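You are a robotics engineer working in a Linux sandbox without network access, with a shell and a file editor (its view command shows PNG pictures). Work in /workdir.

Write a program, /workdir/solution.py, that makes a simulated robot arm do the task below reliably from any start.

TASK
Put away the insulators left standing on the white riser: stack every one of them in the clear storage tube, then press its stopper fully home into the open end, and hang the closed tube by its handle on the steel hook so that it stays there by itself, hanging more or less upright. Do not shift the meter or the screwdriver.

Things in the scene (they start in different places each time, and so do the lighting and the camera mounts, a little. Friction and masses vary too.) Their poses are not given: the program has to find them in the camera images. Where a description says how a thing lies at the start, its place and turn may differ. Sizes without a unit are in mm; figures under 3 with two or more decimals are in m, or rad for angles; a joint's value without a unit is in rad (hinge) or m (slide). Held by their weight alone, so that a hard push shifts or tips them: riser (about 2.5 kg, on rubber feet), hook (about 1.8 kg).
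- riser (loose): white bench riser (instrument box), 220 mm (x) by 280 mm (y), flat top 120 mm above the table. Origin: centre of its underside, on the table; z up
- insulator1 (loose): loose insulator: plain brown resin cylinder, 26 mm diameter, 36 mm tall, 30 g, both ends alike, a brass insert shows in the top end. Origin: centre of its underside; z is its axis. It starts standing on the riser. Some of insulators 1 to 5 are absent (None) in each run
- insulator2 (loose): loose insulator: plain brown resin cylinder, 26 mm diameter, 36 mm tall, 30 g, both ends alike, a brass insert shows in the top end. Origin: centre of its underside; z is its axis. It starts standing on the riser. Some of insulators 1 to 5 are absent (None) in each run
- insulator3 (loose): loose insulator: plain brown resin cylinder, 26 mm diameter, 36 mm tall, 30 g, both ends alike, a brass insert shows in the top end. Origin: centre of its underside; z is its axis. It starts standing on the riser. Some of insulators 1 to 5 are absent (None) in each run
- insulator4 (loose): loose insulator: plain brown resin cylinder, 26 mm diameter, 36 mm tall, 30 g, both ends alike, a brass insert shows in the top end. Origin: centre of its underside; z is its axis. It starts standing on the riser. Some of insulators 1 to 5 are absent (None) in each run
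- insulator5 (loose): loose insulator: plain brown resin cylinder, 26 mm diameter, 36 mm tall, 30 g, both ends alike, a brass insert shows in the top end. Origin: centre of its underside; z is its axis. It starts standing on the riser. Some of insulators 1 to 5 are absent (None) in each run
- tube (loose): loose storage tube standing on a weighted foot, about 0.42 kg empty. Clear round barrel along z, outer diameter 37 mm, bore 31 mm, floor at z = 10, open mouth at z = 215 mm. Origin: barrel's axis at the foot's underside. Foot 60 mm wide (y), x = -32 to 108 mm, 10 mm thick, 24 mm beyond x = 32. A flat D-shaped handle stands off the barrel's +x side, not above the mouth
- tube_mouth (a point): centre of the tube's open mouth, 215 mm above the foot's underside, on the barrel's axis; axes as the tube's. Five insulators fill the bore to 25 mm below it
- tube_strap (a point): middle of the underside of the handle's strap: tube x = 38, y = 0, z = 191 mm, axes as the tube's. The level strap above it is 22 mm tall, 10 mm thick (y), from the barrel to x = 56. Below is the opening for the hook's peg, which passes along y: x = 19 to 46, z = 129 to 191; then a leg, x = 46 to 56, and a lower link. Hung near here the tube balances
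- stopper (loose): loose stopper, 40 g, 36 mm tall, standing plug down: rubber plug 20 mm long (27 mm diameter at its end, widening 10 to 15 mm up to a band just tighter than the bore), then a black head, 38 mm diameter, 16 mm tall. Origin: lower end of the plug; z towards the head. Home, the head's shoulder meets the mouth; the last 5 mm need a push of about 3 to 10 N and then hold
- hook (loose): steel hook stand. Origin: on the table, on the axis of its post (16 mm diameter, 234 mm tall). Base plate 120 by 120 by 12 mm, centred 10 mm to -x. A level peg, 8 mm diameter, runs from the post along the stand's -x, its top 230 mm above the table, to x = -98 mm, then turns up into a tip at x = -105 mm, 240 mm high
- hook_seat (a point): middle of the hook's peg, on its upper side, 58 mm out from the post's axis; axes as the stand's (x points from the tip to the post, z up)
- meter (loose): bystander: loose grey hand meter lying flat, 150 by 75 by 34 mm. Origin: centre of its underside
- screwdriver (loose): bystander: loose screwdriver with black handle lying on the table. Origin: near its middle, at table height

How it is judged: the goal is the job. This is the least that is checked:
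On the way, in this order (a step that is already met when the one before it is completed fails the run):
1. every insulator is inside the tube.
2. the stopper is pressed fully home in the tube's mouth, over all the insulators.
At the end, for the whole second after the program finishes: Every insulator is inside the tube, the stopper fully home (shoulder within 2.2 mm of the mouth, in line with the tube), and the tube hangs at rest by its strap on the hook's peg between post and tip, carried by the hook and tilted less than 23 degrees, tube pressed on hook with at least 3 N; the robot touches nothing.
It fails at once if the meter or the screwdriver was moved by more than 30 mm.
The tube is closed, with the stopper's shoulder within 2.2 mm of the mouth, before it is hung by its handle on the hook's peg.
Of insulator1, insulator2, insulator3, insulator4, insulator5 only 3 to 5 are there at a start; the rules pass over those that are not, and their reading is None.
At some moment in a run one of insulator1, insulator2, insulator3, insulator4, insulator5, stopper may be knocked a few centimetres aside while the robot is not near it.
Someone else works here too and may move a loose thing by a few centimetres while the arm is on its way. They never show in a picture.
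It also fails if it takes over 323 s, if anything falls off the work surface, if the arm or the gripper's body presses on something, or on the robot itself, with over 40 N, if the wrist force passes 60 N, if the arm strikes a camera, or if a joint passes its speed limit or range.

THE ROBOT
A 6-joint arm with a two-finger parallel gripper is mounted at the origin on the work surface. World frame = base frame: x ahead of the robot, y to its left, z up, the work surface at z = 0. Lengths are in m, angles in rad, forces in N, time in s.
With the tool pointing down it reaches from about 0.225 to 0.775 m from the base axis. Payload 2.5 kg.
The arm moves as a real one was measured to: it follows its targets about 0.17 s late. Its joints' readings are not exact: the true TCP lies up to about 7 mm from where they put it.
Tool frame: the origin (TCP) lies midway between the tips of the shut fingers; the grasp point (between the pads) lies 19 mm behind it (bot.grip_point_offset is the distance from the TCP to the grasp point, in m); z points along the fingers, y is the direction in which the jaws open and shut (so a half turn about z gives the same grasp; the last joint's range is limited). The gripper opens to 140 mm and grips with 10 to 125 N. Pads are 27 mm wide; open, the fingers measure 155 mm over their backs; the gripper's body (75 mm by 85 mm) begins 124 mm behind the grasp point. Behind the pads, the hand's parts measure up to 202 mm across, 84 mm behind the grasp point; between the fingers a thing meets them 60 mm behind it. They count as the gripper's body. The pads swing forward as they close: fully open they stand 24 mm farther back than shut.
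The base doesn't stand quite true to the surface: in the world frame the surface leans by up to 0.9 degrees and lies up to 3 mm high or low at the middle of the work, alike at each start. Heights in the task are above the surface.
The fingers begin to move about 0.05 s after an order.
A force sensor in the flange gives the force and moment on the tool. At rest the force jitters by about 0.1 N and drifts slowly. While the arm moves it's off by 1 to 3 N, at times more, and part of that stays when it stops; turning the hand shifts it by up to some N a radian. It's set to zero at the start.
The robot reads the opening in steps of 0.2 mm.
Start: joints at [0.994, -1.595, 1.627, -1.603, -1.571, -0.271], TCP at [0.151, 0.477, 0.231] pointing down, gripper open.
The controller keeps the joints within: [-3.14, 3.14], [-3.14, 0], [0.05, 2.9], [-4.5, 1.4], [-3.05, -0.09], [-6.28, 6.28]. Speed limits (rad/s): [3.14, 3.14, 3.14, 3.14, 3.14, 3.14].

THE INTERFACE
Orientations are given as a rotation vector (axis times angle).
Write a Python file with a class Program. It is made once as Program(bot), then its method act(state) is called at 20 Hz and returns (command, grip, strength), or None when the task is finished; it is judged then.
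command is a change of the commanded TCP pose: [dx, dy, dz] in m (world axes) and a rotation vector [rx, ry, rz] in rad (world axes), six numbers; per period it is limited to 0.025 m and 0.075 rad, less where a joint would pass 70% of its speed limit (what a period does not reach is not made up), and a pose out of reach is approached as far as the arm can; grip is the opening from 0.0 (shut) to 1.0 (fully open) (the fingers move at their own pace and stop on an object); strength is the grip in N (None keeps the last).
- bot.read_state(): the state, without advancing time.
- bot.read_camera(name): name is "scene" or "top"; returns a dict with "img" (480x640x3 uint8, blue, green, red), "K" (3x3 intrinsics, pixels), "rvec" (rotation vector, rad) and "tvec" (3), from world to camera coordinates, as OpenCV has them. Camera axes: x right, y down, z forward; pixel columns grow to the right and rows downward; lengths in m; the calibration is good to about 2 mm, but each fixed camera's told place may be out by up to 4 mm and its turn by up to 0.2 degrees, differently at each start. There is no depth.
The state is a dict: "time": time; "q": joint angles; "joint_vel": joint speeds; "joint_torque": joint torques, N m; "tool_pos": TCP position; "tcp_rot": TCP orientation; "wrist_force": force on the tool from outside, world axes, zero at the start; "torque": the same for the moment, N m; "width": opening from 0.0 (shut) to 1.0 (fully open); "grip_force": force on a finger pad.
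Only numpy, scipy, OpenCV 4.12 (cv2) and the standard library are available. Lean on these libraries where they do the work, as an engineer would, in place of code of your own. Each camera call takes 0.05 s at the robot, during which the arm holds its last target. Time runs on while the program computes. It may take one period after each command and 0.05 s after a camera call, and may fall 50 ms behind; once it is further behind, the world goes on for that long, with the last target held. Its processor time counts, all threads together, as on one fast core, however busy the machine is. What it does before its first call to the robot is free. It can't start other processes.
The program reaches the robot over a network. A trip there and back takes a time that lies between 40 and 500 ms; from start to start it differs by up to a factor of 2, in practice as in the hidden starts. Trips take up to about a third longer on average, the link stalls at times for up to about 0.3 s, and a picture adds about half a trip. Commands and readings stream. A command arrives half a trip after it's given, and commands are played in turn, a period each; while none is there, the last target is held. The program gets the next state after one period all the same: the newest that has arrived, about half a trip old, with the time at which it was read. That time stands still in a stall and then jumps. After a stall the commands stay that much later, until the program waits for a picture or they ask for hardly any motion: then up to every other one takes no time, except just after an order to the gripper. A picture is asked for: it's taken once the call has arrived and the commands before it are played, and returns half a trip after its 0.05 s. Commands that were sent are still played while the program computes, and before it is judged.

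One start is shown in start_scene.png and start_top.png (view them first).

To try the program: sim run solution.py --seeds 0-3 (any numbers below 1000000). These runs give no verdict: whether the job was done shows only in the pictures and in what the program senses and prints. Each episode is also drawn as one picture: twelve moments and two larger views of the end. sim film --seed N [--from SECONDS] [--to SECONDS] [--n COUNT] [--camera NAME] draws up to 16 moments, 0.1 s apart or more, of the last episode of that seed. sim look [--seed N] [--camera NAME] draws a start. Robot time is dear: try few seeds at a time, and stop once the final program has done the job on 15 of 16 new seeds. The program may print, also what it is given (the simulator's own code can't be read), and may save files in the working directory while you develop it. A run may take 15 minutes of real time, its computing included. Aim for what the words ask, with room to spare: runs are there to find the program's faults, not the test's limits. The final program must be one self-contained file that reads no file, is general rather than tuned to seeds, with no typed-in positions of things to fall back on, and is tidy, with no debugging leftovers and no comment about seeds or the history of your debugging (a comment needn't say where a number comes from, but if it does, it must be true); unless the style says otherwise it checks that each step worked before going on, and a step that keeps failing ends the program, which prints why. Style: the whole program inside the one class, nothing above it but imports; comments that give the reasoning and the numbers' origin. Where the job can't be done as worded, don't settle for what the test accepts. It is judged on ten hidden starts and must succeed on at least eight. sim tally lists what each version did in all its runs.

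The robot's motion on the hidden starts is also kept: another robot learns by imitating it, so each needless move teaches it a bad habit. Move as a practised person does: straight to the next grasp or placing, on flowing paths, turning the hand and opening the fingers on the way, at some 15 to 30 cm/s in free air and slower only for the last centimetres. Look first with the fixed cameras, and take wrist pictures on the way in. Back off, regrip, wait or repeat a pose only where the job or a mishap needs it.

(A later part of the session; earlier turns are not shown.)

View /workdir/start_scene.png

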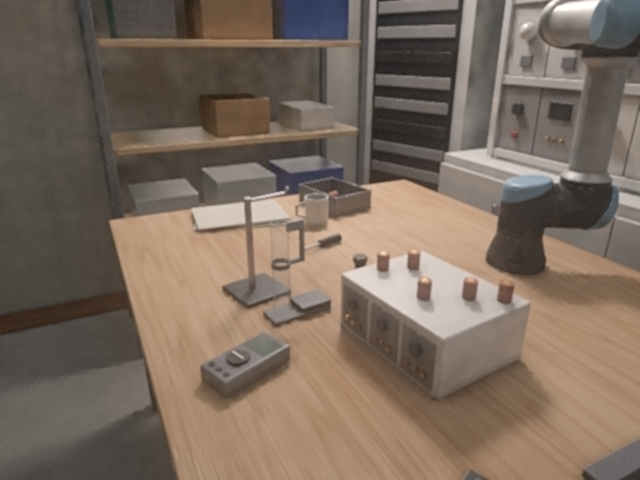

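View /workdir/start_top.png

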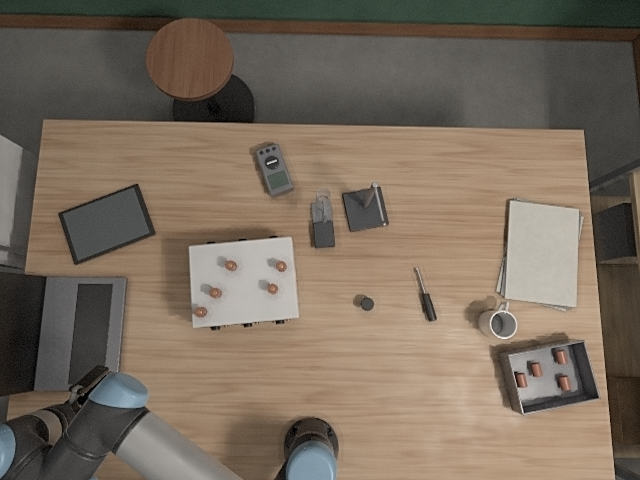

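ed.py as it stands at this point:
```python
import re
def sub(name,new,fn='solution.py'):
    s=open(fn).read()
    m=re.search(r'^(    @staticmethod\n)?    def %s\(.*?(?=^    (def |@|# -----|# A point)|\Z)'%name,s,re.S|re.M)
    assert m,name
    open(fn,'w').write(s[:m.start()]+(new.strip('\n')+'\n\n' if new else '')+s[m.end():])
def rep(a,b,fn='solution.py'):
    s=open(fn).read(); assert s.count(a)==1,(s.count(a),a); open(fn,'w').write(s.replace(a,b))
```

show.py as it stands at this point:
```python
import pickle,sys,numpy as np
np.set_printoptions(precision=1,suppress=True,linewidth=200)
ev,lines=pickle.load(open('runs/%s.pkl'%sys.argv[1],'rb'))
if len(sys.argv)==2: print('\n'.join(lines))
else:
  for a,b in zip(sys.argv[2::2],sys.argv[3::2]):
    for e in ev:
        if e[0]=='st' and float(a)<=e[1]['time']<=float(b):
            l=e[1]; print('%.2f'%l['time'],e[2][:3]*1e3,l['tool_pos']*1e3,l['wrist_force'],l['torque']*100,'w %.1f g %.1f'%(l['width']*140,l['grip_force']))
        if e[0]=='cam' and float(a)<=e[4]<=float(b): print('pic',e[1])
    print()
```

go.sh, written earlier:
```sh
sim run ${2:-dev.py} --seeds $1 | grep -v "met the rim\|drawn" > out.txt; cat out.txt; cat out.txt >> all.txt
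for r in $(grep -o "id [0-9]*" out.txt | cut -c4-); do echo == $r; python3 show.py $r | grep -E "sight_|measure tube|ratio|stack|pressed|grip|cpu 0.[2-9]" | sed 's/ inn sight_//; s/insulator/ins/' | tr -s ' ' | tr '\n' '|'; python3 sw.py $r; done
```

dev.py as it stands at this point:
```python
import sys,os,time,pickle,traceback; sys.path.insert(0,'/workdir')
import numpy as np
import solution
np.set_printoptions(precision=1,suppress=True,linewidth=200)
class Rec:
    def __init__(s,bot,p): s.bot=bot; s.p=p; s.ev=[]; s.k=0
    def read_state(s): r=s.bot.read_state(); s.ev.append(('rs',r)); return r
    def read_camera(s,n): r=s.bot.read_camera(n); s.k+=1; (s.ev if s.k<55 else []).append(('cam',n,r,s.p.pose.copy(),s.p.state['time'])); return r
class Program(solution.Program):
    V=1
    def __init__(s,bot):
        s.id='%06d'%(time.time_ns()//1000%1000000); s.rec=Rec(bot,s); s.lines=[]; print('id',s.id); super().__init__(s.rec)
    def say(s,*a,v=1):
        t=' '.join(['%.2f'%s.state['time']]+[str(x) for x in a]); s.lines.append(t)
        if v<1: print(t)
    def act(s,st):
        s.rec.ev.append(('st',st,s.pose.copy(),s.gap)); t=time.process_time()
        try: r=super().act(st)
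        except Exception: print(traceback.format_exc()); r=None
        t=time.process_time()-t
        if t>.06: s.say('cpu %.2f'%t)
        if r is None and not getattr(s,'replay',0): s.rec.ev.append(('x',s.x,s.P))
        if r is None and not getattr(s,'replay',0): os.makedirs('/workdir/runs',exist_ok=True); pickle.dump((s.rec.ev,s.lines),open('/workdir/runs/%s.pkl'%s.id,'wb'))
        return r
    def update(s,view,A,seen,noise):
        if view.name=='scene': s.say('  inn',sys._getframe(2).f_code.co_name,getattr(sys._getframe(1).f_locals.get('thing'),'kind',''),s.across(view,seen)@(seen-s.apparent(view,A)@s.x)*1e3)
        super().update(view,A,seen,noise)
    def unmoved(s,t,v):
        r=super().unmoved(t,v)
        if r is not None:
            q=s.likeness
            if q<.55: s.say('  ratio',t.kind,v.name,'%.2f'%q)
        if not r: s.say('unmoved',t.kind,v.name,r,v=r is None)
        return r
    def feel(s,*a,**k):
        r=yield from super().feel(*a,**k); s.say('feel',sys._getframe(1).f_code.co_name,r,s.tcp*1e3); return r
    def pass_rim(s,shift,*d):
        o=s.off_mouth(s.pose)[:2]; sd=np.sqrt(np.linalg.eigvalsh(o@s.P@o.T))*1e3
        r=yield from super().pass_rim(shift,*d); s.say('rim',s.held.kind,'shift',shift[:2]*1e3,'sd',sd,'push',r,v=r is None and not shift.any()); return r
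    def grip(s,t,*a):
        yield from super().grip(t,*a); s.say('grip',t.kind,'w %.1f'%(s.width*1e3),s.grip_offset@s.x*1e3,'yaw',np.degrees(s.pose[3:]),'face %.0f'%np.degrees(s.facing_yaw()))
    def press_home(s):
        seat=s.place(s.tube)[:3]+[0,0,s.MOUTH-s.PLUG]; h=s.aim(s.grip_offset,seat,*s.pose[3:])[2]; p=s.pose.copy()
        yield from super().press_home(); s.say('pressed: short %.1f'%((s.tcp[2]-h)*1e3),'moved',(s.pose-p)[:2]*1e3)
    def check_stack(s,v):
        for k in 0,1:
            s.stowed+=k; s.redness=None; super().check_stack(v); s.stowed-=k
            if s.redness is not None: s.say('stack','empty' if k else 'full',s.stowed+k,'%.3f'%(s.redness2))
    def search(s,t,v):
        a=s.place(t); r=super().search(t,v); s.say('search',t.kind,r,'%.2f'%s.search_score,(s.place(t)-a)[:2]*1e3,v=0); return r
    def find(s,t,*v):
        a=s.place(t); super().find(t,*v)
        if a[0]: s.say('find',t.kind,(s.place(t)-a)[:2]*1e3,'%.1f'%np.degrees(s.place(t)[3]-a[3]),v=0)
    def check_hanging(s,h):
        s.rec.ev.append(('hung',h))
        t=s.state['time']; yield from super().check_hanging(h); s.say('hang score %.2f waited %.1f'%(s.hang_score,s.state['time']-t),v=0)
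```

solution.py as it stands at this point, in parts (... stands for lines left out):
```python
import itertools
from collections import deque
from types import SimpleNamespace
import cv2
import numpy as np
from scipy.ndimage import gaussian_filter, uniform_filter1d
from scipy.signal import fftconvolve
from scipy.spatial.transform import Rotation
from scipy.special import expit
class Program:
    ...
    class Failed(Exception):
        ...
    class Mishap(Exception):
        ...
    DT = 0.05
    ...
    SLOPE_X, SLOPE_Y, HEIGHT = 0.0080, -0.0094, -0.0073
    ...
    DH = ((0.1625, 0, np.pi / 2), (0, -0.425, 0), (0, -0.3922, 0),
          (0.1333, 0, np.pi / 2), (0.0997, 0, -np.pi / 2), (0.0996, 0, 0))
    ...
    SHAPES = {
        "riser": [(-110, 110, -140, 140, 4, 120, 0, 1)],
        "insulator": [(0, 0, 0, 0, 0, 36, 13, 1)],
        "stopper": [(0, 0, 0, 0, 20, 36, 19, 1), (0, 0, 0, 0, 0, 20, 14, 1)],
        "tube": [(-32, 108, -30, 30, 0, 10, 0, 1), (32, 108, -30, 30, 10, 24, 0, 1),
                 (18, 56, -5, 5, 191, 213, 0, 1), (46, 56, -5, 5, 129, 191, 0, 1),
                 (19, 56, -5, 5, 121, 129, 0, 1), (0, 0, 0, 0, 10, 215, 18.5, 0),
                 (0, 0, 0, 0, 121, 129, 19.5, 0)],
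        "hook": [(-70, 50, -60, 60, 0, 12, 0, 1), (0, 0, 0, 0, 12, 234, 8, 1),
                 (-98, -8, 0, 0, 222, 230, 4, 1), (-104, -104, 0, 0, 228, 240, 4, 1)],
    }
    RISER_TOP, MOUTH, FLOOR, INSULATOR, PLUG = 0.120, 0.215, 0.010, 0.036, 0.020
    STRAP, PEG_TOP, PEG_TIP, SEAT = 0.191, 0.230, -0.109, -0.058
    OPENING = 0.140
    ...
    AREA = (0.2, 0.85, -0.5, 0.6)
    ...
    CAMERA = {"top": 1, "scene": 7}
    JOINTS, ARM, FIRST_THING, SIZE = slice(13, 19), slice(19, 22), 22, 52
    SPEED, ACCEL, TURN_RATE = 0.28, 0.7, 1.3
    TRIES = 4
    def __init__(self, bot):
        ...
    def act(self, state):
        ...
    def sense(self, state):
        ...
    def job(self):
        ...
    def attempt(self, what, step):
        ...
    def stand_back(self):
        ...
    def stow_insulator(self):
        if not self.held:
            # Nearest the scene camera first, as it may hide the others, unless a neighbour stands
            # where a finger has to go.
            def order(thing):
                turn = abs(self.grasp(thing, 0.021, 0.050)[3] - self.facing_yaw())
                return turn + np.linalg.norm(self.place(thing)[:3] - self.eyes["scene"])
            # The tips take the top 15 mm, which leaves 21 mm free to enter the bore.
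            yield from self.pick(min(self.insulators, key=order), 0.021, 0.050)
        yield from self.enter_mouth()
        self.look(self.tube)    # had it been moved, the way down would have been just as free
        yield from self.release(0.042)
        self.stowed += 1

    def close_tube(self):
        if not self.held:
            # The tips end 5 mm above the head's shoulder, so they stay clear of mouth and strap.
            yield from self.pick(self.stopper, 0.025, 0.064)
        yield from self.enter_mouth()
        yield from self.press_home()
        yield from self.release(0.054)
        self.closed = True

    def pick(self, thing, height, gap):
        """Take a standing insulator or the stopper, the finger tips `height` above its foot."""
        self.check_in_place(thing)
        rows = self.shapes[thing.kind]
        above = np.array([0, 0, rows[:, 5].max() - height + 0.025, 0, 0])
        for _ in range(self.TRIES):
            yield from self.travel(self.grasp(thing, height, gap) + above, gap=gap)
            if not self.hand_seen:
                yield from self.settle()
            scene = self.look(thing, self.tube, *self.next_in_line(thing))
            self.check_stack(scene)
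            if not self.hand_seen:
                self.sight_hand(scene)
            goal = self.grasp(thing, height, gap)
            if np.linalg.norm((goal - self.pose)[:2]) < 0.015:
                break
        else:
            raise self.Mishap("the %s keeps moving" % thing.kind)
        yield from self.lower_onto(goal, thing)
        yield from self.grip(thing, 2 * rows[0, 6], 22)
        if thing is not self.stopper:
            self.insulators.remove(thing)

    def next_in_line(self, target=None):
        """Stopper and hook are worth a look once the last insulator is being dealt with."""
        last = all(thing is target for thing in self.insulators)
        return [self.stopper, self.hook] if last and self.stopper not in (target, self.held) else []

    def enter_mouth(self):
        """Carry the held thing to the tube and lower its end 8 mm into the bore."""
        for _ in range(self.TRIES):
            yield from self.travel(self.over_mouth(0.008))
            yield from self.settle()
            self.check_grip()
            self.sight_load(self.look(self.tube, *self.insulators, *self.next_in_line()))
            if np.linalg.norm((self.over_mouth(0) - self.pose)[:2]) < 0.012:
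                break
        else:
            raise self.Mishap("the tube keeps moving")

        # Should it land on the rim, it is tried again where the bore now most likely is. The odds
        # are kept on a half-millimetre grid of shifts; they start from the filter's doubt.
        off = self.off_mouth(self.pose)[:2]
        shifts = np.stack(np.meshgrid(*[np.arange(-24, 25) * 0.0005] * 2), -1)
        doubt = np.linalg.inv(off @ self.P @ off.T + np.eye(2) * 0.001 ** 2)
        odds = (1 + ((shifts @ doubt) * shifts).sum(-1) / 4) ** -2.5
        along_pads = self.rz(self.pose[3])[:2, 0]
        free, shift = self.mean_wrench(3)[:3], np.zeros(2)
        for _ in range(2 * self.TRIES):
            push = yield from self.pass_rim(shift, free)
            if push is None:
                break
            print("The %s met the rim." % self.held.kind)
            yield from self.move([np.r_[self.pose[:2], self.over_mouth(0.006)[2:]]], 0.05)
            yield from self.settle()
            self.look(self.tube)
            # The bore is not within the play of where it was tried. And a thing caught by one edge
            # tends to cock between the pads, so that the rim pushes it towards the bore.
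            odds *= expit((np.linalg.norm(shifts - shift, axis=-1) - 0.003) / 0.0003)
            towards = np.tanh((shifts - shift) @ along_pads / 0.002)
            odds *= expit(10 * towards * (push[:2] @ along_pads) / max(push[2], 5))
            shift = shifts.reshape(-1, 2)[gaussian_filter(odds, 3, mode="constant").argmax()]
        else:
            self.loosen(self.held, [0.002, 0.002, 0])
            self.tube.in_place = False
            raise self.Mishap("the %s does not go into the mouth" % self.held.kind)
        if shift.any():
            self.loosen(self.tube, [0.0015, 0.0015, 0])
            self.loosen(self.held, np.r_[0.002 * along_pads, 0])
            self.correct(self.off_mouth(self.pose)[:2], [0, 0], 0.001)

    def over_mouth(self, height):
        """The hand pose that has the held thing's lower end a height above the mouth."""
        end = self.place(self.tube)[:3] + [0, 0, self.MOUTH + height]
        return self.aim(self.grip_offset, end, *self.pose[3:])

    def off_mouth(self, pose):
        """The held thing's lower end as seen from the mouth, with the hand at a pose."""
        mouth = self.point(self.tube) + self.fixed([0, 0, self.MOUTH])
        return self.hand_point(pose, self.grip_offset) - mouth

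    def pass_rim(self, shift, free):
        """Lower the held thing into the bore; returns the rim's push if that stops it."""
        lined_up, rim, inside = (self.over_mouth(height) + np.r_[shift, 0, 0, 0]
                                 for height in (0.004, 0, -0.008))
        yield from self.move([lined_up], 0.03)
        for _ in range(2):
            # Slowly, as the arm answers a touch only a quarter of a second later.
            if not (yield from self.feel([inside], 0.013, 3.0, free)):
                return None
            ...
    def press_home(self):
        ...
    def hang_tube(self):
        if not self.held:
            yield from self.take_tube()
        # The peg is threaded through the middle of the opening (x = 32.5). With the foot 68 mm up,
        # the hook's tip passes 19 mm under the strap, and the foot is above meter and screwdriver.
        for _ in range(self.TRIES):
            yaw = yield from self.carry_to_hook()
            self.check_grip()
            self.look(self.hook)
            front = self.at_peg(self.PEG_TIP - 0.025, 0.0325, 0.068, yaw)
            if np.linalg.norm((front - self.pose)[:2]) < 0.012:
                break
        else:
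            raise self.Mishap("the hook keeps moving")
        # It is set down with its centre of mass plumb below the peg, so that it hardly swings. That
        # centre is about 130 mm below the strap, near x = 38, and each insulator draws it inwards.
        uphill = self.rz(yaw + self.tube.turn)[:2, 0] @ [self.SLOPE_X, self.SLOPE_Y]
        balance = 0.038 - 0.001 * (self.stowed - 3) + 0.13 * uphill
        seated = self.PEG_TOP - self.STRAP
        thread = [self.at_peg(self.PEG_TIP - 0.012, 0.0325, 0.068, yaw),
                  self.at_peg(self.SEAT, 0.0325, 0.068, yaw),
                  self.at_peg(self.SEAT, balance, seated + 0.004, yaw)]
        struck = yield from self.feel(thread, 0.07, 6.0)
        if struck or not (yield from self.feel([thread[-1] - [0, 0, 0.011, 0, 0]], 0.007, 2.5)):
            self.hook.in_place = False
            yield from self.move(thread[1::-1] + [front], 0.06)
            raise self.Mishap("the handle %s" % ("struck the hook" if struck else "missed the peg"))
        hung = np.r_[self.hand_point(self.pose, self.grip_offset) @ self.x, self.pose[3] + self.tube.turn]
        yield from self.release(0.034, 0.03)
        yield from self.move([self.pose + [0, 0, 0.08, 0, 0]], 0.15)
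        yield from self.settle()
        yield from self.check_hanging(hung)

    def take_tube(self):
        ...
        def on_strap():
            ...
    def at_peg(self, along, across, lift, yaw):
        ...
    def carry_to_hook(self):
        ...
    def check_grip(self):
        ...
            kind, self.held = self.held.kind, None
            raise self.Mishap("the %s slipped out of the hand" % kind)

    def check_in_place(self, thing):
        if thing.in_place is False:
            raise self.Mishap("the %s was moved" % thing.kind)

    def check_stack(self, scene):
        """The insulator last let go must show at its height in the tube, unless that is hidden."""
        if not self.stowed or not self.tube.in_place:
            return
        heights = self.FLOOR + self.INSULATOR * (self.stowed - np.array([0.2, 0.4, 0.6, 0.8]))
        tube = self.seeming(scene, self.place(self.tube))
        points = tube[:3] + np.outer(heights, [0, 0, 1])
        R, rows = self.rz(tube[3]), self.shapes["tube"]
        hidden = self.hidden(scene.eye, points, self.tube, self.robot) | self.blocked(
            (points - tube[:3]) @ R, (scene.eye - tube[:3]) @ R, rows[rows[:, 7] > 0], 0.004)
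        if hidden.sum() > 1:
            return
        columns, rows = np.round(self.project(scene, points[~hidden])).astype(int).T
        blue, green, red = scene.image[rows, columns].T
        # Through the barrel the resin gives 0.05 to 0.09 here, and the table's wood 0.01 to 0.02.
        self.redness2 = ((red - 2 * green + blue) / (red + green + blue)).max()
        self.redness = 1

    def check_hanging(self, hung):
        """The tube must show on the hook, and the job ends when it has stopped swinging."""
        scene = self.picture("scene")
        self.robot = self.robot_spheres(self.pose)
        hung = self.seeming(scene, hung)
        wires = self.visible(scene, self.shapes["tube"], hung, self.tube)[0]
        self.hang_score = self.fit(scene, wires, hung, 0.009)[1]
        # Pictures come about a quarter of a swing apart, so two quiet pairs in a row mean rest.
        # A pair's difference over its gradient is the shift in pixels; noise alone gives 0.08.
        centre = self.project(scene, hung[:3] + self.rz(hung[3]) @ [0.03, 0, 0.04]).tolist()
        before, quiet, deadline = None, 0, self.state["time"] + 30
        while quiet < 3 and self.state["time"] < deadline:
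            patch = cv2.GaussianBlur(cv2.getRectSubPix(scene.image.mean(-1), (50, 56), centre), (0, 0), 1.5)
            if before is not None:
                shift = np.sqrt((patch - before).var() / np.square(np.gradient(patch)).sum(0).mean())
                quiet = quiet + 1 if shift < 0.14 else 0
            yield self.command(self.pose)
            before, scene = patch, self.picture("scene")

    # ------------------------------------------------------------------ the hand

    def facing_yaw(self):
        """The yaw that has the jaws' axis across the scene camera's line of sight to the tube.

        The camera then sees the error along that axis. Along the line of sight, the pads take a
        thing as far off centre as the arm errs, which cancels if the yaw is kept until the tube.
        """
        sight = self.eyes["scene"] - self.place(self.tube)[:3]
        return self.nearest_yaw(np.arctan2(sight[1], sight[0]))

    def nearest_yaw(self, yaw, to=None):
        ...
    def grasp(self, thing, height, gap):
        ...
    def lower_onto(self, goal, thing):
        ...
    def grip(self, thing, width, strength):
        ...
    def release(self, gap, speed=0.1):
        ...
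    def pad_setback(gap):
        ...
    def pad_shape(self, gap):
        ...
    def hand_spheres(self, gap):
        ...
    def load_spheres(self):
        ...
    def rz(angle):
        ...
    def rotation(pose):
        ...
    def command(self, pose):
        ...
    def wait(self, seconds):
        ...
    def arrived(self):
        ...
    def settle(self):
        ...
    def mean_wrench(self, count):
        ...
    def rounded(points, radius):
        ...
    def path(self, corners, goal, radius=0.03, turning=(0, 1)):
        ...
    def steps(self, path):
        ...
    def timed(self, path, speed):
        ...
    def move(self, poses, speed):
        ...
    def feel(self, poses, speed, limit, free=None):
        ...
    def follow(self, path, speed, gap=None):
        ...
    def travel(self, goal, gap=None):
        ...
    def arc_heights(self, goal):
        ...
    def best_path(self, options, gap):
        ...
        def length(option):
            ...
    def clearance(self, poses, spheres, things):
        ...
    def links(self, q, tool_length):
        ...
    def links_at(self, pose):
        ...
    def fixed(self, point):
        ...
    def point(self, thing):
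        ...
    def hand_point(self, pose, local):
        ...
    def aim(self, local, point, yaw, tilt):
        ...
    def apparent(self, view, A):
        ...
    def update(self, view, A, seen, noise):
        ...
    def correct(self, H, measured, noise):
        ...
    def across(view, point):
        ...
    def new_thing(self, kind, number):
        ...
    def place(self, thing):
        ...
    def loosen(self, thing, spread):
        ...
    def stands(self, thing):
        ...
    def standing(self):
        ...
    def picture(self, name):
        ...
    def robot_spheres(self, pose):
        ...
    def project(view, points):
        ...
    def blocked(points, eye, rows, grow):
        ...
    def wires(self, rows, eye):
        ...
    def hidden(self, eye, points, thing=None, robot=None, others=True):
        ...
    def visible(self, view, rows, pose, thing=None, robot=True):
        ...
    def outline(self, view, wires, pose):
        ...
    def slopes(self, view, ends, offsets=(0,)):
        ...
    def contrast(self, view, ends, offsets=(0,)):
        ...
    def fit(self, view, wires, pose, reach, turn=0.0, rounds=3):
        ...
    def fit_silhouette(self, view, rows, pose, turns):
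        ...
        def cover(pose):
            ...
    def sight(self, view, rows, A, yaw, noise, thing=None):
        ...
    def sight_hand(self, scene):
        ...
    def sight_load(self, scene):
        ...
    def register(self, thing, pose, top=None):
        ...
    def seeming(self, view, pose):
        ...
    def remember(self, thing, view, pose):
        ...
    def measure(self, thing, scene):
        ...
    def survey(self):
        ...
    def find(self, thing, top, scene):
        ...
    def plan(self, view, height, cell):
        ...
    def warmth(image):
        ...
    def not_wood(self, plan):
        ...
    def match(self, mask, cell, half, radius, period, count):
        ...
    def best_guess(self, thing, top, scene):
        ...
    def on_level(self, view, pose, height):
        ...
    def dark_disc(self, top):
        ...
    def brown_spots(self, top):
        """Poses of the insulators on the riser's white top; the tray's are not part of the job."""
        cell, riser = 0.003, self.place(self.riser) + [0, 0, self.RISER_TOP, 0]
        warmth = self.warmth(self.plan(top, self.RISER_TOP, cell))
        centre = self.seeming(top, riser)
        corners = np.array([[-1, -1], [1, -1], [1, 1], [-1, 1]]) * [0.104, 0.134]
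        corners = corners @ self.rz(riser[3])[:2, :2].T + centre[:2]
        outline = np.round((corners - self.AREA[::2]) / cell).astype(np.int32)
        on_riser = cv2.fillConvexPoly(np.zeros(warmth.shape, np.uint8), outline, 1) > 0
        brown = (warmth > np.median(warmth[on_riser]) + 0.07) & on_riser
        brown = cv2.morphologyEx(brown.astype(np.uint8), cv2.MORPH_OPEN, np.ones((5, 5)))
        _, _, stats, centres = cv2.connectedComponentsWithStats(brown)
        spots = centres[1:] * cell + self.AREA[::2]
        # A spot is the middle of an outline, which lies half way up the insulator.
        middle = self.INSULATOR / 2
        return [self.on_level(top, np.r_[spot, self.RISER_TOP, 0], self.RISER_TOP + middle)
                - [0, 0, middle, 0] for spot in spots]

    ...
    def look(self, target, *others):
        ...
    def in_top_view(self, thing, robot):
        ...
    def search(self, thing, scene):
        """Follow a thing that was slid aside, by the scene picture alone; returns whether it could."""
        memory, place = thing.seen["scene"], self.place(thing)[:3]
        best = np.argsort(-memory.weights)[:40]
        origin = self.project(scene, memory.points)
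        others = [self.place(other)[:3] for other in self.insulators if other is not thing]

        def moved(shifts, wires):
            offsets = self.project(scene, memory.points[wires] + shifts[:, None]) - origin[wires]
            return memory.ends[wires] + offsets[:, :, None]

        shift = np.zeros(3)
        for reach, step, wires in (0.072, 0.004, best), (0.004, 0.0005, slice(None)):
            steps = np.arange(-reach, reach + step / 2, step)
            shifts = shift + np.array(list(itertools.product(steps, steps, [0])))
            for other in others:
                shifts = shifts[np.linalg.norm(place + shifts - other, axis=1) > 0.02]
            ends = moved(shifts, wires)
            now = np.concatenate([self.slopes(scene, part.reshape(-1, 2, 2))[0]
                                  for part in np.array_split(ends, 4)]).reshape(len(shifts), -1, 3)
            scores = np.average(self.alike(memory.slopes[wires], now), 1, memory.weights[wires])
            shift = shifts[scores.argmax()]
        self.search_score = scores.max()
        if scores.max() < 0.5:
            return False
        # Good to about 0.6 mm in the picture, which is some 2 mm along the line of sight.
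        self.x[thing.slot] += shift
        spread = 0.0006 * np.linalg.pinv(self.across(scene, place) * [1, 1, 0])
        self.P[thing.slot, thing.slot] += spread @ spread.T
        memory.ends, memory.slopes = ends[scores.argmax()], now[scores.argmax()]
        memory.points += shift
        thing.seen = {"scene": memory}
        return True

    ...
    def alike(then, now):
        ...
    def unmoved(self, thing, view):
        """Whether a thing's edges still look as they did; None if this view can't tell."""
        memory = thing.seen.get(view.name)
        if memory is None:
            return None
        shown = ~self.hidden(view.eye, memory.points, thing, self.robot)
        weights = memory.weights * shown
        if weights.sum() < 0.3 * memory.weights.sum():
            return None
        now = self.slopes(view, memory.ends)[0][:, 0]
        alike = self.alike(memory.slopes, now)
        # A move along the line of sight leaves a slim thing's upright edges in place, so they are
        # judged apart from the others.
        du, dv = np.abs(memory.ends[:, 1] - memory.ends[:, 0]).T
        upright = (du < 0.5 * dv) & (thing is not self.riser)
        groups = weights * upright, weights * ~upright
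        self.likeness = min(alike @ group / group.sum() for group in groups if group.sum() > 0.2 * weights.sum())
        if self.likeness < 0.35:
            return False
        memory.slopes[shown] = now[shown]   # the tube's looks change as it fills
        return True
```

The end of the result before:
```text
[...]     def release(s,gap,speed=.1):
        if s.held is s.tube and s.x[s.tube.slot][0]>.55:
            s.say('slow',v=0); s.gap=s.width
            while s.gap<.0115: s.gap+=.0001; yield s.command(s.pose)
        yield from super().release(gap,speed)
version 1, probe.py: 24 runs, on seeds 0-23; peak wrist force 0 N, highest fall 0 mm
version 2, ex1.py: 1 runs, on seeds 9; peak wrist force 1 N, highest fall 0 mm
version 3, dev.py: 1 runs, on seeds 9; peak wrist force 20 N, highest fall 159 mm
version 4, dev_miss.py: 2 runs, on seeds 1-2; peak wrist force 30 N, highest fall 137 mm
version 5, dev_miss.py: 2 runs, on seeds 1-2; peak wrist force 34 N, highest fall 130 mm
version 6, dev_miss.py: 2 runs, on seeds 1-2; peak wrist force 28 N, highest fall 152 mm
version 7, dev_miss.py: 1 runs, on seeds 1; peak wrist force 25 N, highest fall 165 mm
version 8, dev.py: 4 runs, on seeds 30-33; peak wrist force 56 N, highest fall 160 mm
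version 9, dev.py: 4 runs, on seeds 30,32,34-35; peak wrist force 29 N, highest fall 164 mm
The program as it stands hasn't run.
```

```bash
cd /workdir && cp solution.py sol_e12.py && cat > e13.py <<'EOF'
from ed import *
rep('''        yield from self.enter_mouth()
        self.look(self.tube)    # had it been moved, the way down would have been just as free
''','''        yield from self.enter_mouth()
''')
sub('enter_mouth','''
    def enter_mouth(self):
        """Carry the held thing to the tube and lower its end 8 mm into the bore."""
        for _ in range(self.TRIES):
            yield from self.travel(self.over_mouth(0.008))
            yield from self.settle()
            self.check_grip()
            self.sight_load(self.look(self.tube, *self.insulators, *self.next_in_line()))
            lined_up = np.linalg.norm((self.over_mouth(0) - self.pose)[:2]) < 0.012
            if lined_up and (yield from self.find_bore()):
                return
        raise self.Mishap("the tube keeps moving")

    def find_bore(self):
        """Lower the held thing until it is in; returns False if the tube was moved meanwhile.

        Should it land on the rim, it is tried again where the bore now most likely is. The odds
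        are kept on a half-millimetre grid of shifts, and start from the filter's doubt.
        """
        off = self.off_mouth(self.pose)[:2]
        shifts = np.stack(np.meshgrid(*[np.arange(-24, 25) * 0.0005] * 2), -1)
        doubt = np.linalg.inv(off @ self.P @ off.T + np.eye(2) * 0.001 ** 2)
        odds = (1 + ((shifts @ doubt) * shifts).sum(-1) / 4) ** -2.5
        along_pads = self.rz(self.pose[3])[:2, 0]
        free, shift = self.mean_wrench(3)[:3], np.zeros(2)
        for _ in range(2 * self.TRIES):
            push = yield from self.pass_rim(shift, free)
            # The way down is just as free beside a tube that was moved, so an insulator is only
            # let go after a look. The stopper's press is its own check.
            if push is None and (self.held is self.stopper or self.tube_stays()):
                break
            yield from self.move([np.r_[self.pose[:2], self.over_mouth(0.006)[2:]]], 0.05)
            yield from self.settle()
            if push is None or not self.tube_stays():
                return False
            print("The %s met the rim." % self.held.kind)
            # The bore is not within the play of where it was tried. And a thing caught by one edge
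            # tends to cock between the pads, so that the rim pushes it towards the bore.
            odds *= expit((np.linalg.norm(shifts - shift, axis=-1) - 0.003) / 0.0003)
            towards = np.tanh((shifts - shift) @ along_pads / 0.002)
            odds *= expit(10 * towards * (push[:2] @ along_pads) / max(push[2], 5))
            shift = shifts.reshape(-1, 2)[gaussian_filter(odds, 3, mode="constant").argmax()]
        else:
            self.loosen(self.held, [0.002, 0.002, 0])
            self.tube.in_place = False
            raise self.Mishap("the %s does not go into the mouth" % self.held.kind)
        if shift.any():
            self.loosen(self.tube, [0.0015, 0.0015, 0])
            self.loosen(self.held, np.r_[0.002 * along_pads, 0])
            self.correct(self.off_mouth(self.pose)[:2], [0, 0], 0.001)
        return True

    def tube_stays(self):
        before = self.place(self.tube)
        self.look(self.tube)
        return np.linalg.norm((self.place(self.tube) - before)[:2]) < 0.005
''')
sub('check_stack','''
    def check_stack(self, scene):
        """The insulator last let go must show at its height in the tube, unless that is hidden."""
        if self.stowed and self.tube.in_place:
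            # Through the barrel the resin was seen to give 0.05 or more, the table about 0.015.
            redness = self.redness(scene, self.stowed)
            if redness is not None and redness < 0.025:
                raise self.Failed("insulator %d does not show in the tube" % self.stowed)

    def redness(self, scene, number):
        """How red the place of the stack's n-th insulator looks; None if it is hidden."""
        heights = self.FLOOR + self.INSULATOR * (number - np.array([0.2, 0.4, 0.6, 0.8]))
        tube = self.seeming(scene, self.place(self.tube))
        points = tube[:3] + np.outer(heights, [0, 0, 1])
        R, rows = self.rz(tube[3]), self.shapes["tube"]
        hidden = self.hidden(scene.eye, points, self.tube, self.robot) | self.blocked(
            (points - tube[:3]) @ R, (scene.eye - tube[:3]) @ R, rows[rows[:, 7] > 0], 0.004)
        if hidden.sum() > 1:
            return None
        u, v = np.round(self.project(scene, points[~hidden])).astype(int).T
        blue, green, red = scene.image[v, u].T
        return ((red - 2 * green + blue) / (red + green + blue)).max()
''')
sub('check_hanging','''
    def check_hanging(self, hung):
        """Wait until the tube has stopped swinging; it must then show on the hook."""
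        scene = self.picture("scene")
        self.robot = self.robot_spheres(self.pose)
        hung = self.seeming(scene, hung)
        foot = self.project(scene, hung[:3] + self.rz(hung[3]) @ [0.03, 0, 0.04]).tolist()
        # Two pictures may catch a swing at the same spot, so it takes three quiet pairs in a row.
        # A pair's difference over its gradient is the shift in pixels; noise alone gives 0.08.
        before, quiet, deadline = None, 0, self.state["time"] + 30
        while quiet < 3:
            if self.state["time"] > deadline:
                raise self.Failed("the tube does not come to rest on the hook")
            patch = cv2.getRectSubPix(scene.image.mean(-1), (50, 56), foot)
            patch = cv2.GaussianBlur(patch, (0, 0), 1.5)
            if before is not None:
                slope = np.square(np.gradient(patch)).sum(0).mean()
                quiet = quiet + 1 if np.sqrt((patch - before).var() / slope) < 0.14 else 0
            yield self.command(self.pose)
            before, scene = patch, self.picture("scene")
        # A hanging tube's edges were seen to score 0.6 or more.
        wires = self.visible(scene, self.shapes["tube"], hung, self.tube)[0]
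        if self.fit(scene, wires, hung, 0.009)[1] < 0.45:
            raise self.Failed("the tube does not show on the hook")
''')
rep("        self.search_score = scores.max()\n","")
rep('''        self.likeness = min(alike @ group / group.sum() for group in groups if group.sum() > 0.2 * weights.sum())
        if self.likeness < 0.35:
''','''        likeness = min(alike @ group / group.sum() for group in groups
                       if group.sum() > 0.2 * weights.sum())
        if likeness < 0.35:
''')
rep("_, _, stats, centres = cv2.connectedComponentsWithStats(brown)","centres = cv2.connectedComponentsWithStats(brown)[3]")
# dev
s=open('dev.py').read()
s=s.replace('''    def unmoved(s,t,v):
        r=super().unmoved(t,v)
        if r is not None:
            q=s.likeness
''','''    def spy(s,name,key,f,*a):
        box={}
        def tr(fr,ev,arg):
            if ev=='return' and fr.f_code.co_name==name and key in fr.f_locals: box['v']=fr.f_locals[key]
        sys.setprofile(tr)
        try: r=f(*a)
        finally: sys.setprofile(None)
        return r,box.get('v')
    def unmoved(s,t,v):
        r,q=s.spy('unmoved','likeness',super().unmoved,t,v)
        if r is not None:
''')
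s=s.replace('''            s.stowed+=k; s.redness=None; super().check_stack(v); s.stowed-=k
            if s.redness is not None: s.say('stack','empty' if k else 'full',s.stowed+k,'%.3f'%(s.redness2))
''','''            r=s.redness(v,s.stowed+k) if s.stowed+k and s.stowed+k<6 else None
            if s.stowed+k: s.say('stack','empty' if k else 'full',s.stowed+k,r and '%.3f'%r)
        super().check_stack(v)
''')
s=s.replace("r=super().search(t,v); s.say('search',t.kind,r,'%.2f'%s.search_score,","r,q=s.spy('search','scores',super().search,t,v); s.say('search',t.kind,r,'%.2f'%q.max(),")
s=s.replace("s.say('hang score %.2f waited %.1f'%(s.hang_score,","s.say('hang score %.2f waited %.1f'%(s.lastfit,")
s+='''    def fit(s,*a,**k):
        r=super().fit(*a,**k); s.lastfit=r[1]; return r
'''
open('dev.py','w').write(s)
EOF
python3 e13.py && bash go.sh 40-43
```

```text
seed 40: ran (55.15 s, 0.16 s of it while the program computed)
  peaks (forces smoothed over 0.04 s; joint_speed as a share of its limit): {'wrist_N': 28.58, 'joint_speed': 0.39}; upsets: ['insulator5 knocked at 18.2 s']
  printed:
    id 988043
    15.90 rim insulator shift [0. 0.] sd [0.7 1.4] push [-2.8  1.5 14. ]
    17.79 rim insulator shift [-1.5 -3.5] sd [0.7 1.4] push [-2.   2.3 17.4]
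    19.78 rim insulator shift [1.5 3. ] sd [0.7 1.4] push [-4.5  1.3 16.7]
    21.73 rim insulator shift [-3.5  1. ] sd [0.7 1.4] push [-3.6  2.5 18.6]
    23.77 rim insulator shift [ 3.  -1.5] sd [0.7 1.4] push None
    53.62 hang score 0.88 waited 1.2
    Done: 3 insulators stowed, the tube closed and hung.
seed 41: ran (54.5 s, 0.3 s of it while the program computed)
  peaks (forces smoothed over 0.04 s; joint_speed as a share of its limit): {'wrist_N': 26.8, 'joint_speed': 0.4}; upsets: ['tube was moved 15 mm at 6.0 s']
  printed:
    id 999752
    6.92 unmoved tube scene False
    6.92 search tube True 0.82 [  1.5 -14. ]
    19.18 find tube [ 0.  -0.9] -0.2
    52.97 hang score 0.75 waited 1.0
    Done: 4 insulators stowed, the tube closed and hung.
seed 42: ran (64.23 s, 0.19 s of it while the program computed)
  peaks (forces smoothed over 0.04 s; joint_speed as a share of its limit): {'wrist_N': 27.55, 'joint_speed': 0.4}; upsets: ['insulator2 knocked at 32.1 s']
  printed:
    id 059331
    62.69 hang score 0.82 waited 6.2
    Done: 5 insulators stowed, the tube closed and hung.
seed 43: ran (48.96 s, 0.15 s of it while the program computed)
  peaks (forces smoothed over 0.04 s; joint_speed as a share of its limit): {'wrist_N': 28.48, 'joint_speed': 0.41}; upsets: ['insulator4 knocked at 30.8 s']
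  printed:
    id 988090
    47.33 hang score 0.74 waited 1.3
    Done: 3 insulators stowed, the tube closed and hung.
4 run
== 988043
0.00 inn measure tube [-0.6 0.5]|0.00 cpu 0.91|2.64 stack empty 1 0.010|2.64 hand [ 2.7 -2.7]|4.23 grip ins w 24.5 [-0. 0. 21.] yaw [60.4 0. ] face 60|6.68 load [-0. 0.6]|10.57 stack full 1 None|10.57 stack empty 2 None|12.16 grip ins w 24.5 [-0. 0. 21.] yaw [60.4 0. ] face 60|14.41 load [0.4 0.7]|26.11 stack full 2 0.075|26.11 stack empty 3 0.017|27.89 grip ins w 24.5 [-0. 0. 21.] yaw [60.5 0. ] face 61|30.04 load [0.1 1.5]|33.42 stack full 3 0.075|33.42 stack empty 4 0.013|36.32 grip stopper w 36.3 [ 0. 0. 25.] yaw [60.5 0. ] face 61|38.52 load [-0.9 -1.4]|42.86 pressed: short -0.4 moved [-0.5 0.3]|45.90 grip tube w 8.0 [-42.1 0. 197. ] yaw [26.7 0. ] face 61|
 52.4 0.274 0.108 0.093 0.061 0.056 
== 999752
0.00 inn measure tube [0. 0.5]|2.92 stack empty 1 0.009|2.92 hand [ 3.3 -0.7]|4.52 grip ins w 24.5 [-0. 0. 21.] yaw [63.4 0. ] face 63|6.92 ratio tube scene 0.18|6.92 load [2. 4.7]|8.01 load [-0.1 0.8]|11.68 stack full 1 None|11.68 stack empty 2 None|13.35 grip ins w 24.3 [ 0. 0. 21.] yaw [63.9 0. ] face 64|15.40 load [0.9 0.1]|19.18 inn measure tube [-0.8 0.7]|19.18 stack full 2 0.104|19.18 stack empty 3 0.020|20.95 grip ins w 24.3 [ 0. 0. 21.] yaw [63.9 0. ] face 64|23.05 load [-0.4 0.9]|26.98 stack full 3 0.097|26.98 stack empty 4 0.022|28.57 grip ins w 24.3 [ 0. 0. 21.] yaw [63.9 0. ] face 64|30.87 load [0.2 0.4]|34.30 stack full 4 0.103|34.30 stack empty 5 0.026|35.88 grip stopper w 36.1 [-0. 0. 25.] yaw [63.9 0. ] face 64|37.83 load [-0.5 -1.9]|41.42 pressed: short -0.1 moved [-0.2 1.3]|43.52 cpu 0.34|45.17 grip tube w 7.9 [-41.6 0. 197.1] yaw [-19.5 0. ] face 64|
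 52.0 0.057 0.067 0.064 0.062 
== 059331
0.00 inn measure tube [-0.1 -0.1]|3.12 stack empty 1 None|3.12 hand [-2.2 -0. ]|4.71 grip ins w 24.3 [ 0. 0. 21.] yaw [57.7 0. ] face 58|6.81 load [ 0.6 -0.7]|10.59 stack full 1 None|10.59 stack empty 2 None|12.18 grip ins w 24.3 [ 0. 0. 21.] yaw [57.7 0. ] face 58|14.28 load [ 0.6 -0.4]|17.64 stack full 2 None|17.64 stack empty 3 None|19.23 grip ins w 24.3 [ 0. 0. 21.] yaw [57.7 0. ] face 58|20.88 load [-0.5 -0.2]|24.21 stack full 3 0.086|24.21 stack empty 4 0.012|25.80 grip ins w 24.3 [ 0. 0. 21.] yaw [57.7 0. ] face 58|27.45 load [0.4 0.4]|30.73 stack full 4 None|30.73 stack empty 5 None|32.33 grip ins w 24.3 [ 0. 0. 21.] yaw [57.7 0. ] face 58|33.98 load [ 0.3 -0.5]|37.85 stack full 5 0.091|37.85 stack empty 6 None|39.44 grip stopper w 36.1 [ 0. 0. 25.] yaw [57.7 0. ] face 58|41.79 load [ 0.2 -1. ]|45.48 pressed: short -0.9 moved [-0.5 0.2]|49.32 grip tube w 7.9 [ 41.9 0. 197. ] yaw [147.6 0. ] face 58|
 56.5 0.515 0.215 0.399 0.349 0.232 0.382 0.113 0.417 0.192 0.322 0.240 0.240 0.296 0.098 0.248 0.110 0.197 0.133 0.166 0.193 0.089 0.153 0.074 0.129 0.081 0.094 
== 988090
0.00 inn measure tube [0.5 1.2]|0.00 cpu 0.85|2.76 stack empty 1 0.005|2.76 hand [ 0.9 -2.8]|4.53 grip ins w 24.5 [-0. 0. 21.] yaw [62.4 0. ] face 62|7.03 load [0.8 0.8]|10.85 stack full 1 0.066|10.85 stack empty 2 0.013|12.62 grip ins w 24.5 [-0. 0. 21.] yaw [62.4 0. ] face 62|14.57 load [-0.1 0.4]|18.45 stack full 2 0.070|18.45 stack empty 3 0.009|20.22 grip ins w 24.5 [-0. 0. 21.] yaw [62.4 0. ] face 62|22.22 load [-0.2 0.6]|26.05 stack full 3 0.063|26.05 stack empty 4 0.008|27.77 grip stopper w 36.3 [ 0. 0. 25.] yaw [62.4 0. ] face 62|29.92 load [-0. 0.2]|34.43 pressed: short -0.3 moved [-0.6 0. ]|38.40 grip tube w 8.0 [ 41.8 0. 197. ] yaw [-25.3 0. ] face 62|46.38 cpu 0.21|
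 46.1 0.092 0.057 0.054 0.060
```

```bash
cd /workdir && python3 show.py 988043 | head -60; cat pv.py tf.py; ls -t pics | head -8; ls -t | head
```

```text
0.00 unmoved riser top None
0.00 unmoved hook top None
0.00 unmoved tube top None
0.00 unmoved stopper top None
0.00   inn measure riser [-5.3  7. ]
0.00   inn measure insulator [ 0.8 -0.3]
0.00   inn measure insulator [ 0.9 -0.4]
0.00   inn measure insulator [ 1.1 -0.8]
0.00   inn measure hook [-1.2  0.3]
0.00   inn measure tube [-0.6  0.5]
0.00 cpu 0.91
2.64 stack empty 1 0.010
2.64   inn sight_hand  [ 2.7 -2.7]
2.64 cpu 0.06
3.73 feel lower_onto False [489.4 292.4 144.6]
4.23 grip insulator w 24.5 [-0.  0. 21.] yaw [60.4  0. ] face 60
6.68   inn sight_load  [-0.   0.6]
6.68 cpu 0.08
8.18 feel pass_rim False [ 430.1 -171.5  231.9]
8.18 rim insulator shift [0. 0.] sd [0.8 1.6] push None
10.57 unmoved tube scene None
10.57 stack full 1 None
10.57 stack empty 2 None
10.57 cpu 0.07
11.66 feel lower_onto False [646.1 174.5 144.1]
12.16 grip insulator w 24.5 [-0.  0. 21.] yaw [60.4  0. ] face 60
14.41   inn sight_load  [0.4 0.7]
14.41 cpu 0.07
15.50 feel pass_rim True [ 430.3 -171.9  237.5]
15.90 rim insulator shift [0. 0.] sd [0.7 1.4] push [-2.8  1.5 14. ]
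17.39 feel pass_rim True [ 429.  -175.4  237.6]
17.79 rim insulator shift [-1.5 -3.5] sd [0.7 1.4] push [-2.   2.3 17.4]
19.38 feel pass_rim True [ 431.7 -169.   237.6]
19.78 rim insulator shift [1.5 3. ] sd [0.7 1.4] push [-4.5  1.3 16.7]
20.23 cpu 0.08
21.32 feel pass_rim True [ 426.9 -170.9  237.7]
21.73 rim insulator shift [-3.5  1. ] sd [0.7 1.4] push [-3.6  2.5 18.6]
23.77 feel pass_rim False [ 433.1 -173.2  231.4]
23.77 rim insulator shift [ 3.  -1.5] sd [0.7 1.4] push None
26.11 unmoved stopper scene None
26.11 stack full 2 0.075
26.11 stack empty 3 0.017
26.11 cpu 0.07
27.39 feel lower_onto False [552.1 190.1 144.3]
27.89 grip insulator w 24.5 [-0.  0. 21.] yaw [60.5  0. ] face 61
30.04 unmoved stopper scene None
30.04   inn sight_load  [0.1 1.5]
30.04 cpu 0.13
31.53 feel pass_rim False [ 432.3 -173.   232. ]
31.53 rim insulator shift [0. 0.] sd [0.9 1.5] push None
33.42 unmoved stopper scene None
33.42 stack full 3 0.075
33.42 stack empty 4 0.013
35.77 feel lower_onto False [ 326.7 -341.7   28.6]
36.32 grip stopper w 36.3 [ 0.  0. 25.] yaw [60.5  0. ] face 61
38.52   inn sight_load  [-0.9 -1.4]
39.66 feel pass_rim True [ 432.4 -173.1  240.4]
40.66 feel pass_rim False [ 432.4 -173.   235.6]
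40.66 rim stopper shift [0. 0.] sd [0.9 1.9] push None
42.86 pressed: short -0.4 moved [-0.5  0.3]
from off import *
ims=[]
for r in sys.argv[1:]:
  ev,_=pickle.load(open('runs/%s.pkl'%r,'rb')); p=P(Bot({'st':ev[0][1]}))
  for e in ev:
    if e[0]=='cam' and e[1]=='scene' and e[4]>0:
        p.bot.d['scene']=e[2]; v=p.picture('scene'); im=overlay(p,v,[],e[3][:3]-[0,0,.06],64,384); cv2.putText(im,'%.1f'%e[4],(5,20),0,.7,(0,255,0),2); ims.append(im)
while len(ims)%5: ims.append(ims[0]*0)
cv2.imwrite('pics/z.png',np.vstack([np.hstack(ims[i:i+5]) for i in range(0,len(ims),5)]))
from off import *
from scipy.spatial.transform import Rotation as Ro
ims=[]
class C(P):
    def remember(s,t,view,pose):
        super().remember(t,view,pose)
        if t is s.tube:
            for it in [],[(s.visible(view,s.shapes['tube'],pose,t)[0],pose)]: s.row.append(overlay(s,view,it,pose[:3]+s.rz(pose[3])@[.02,0,.1],34 if view.name=='top' else 56,400))
for r in sys.argv[1:]:
    ev,lines=pickle.load(open('runs/%s.pkl'%r,'rb')); c=[e for e in ev if e[0]=='cam']
    p=C(Bot({'st':ev[0][1],'top':c[0][2],'scene':c[1][2]})); p.inn=[]; p.row=[]; p.survey()
    h=[e for e in ev if e[0]=='hung'][0][1]; p.x=ev[-1][1] if ev[-1][0]=='x' else p.x; p.bot.d['scene']=c[-1][2]; v=p.picture('scene'); h=p.seeming(v,h); p.robot=None
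    rows=p.shapes['tube']; w=p.wires(rows,(v.eye-h[:3])@p.rz(h[3])); piv=np.array([.0325,0,.191]); best=(0,)
    for th in np.radians(np.arange(-6,6.1,.5)):
        ww=(w-piv)@Ro.from_euler('y',th).as_matrix().T+piv; q,sc=p.fit(v,ww,h,.004,rounds=2)
        if sc>best[0]: best=(sc,th,q,ww)
    p.row.append(overlay(p,v,[],h[:3]+[0,0,.11],62,400)); ims.append(np.hstack(p.row))
    S=[e for e in ev if e[0]=='st']; T=np.array([e[1]['time'] for e in S]); W=np.array([np.r_[e[1]['wrist_force'],e[1]['torque']] for e in S])
    tc=float([l for l in lines if 'hang_tube True' in l][-1].split()[0]); a=W[(T>tc-.65)&(T<tc-.2)].mean(0); b=W[(T>tc+.6)&(T<tc+1.1)].mean(0); d=a-b
    off=np.array([-d[4],d[3],0])/d[2]; gx=abs(float([l for l in lines if 'grip tube' in l][-1].split('[')[1].split()[0]))
    print(r,[l for l in lines if 'grip insul' in l].__len__(),'weight %.1f CoM x %.1f'%(-d[2],gx+1e3*off@p.rz(h[3])[:,0]),'tilt %.1f -> CoM-peg %.1f'%(np.degrees(best[1]),130*best[1]),'tube x dir',p.rz(h[3])[:2,0],'robot',p.x[13:22]*1e3)
cv2.imwrite('pics/z.png',np.vstack(ims))
film_45_43.png
film_45_42.png
film_45_41.png
film_45_40.png
z.png
film_41_35.png
film_41_34.png
film_41_32.png
all.txt
out.txt
pics
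runs
dev.py
solution.py
e13.py
sol_e12.py
ts.py
e12.py
```

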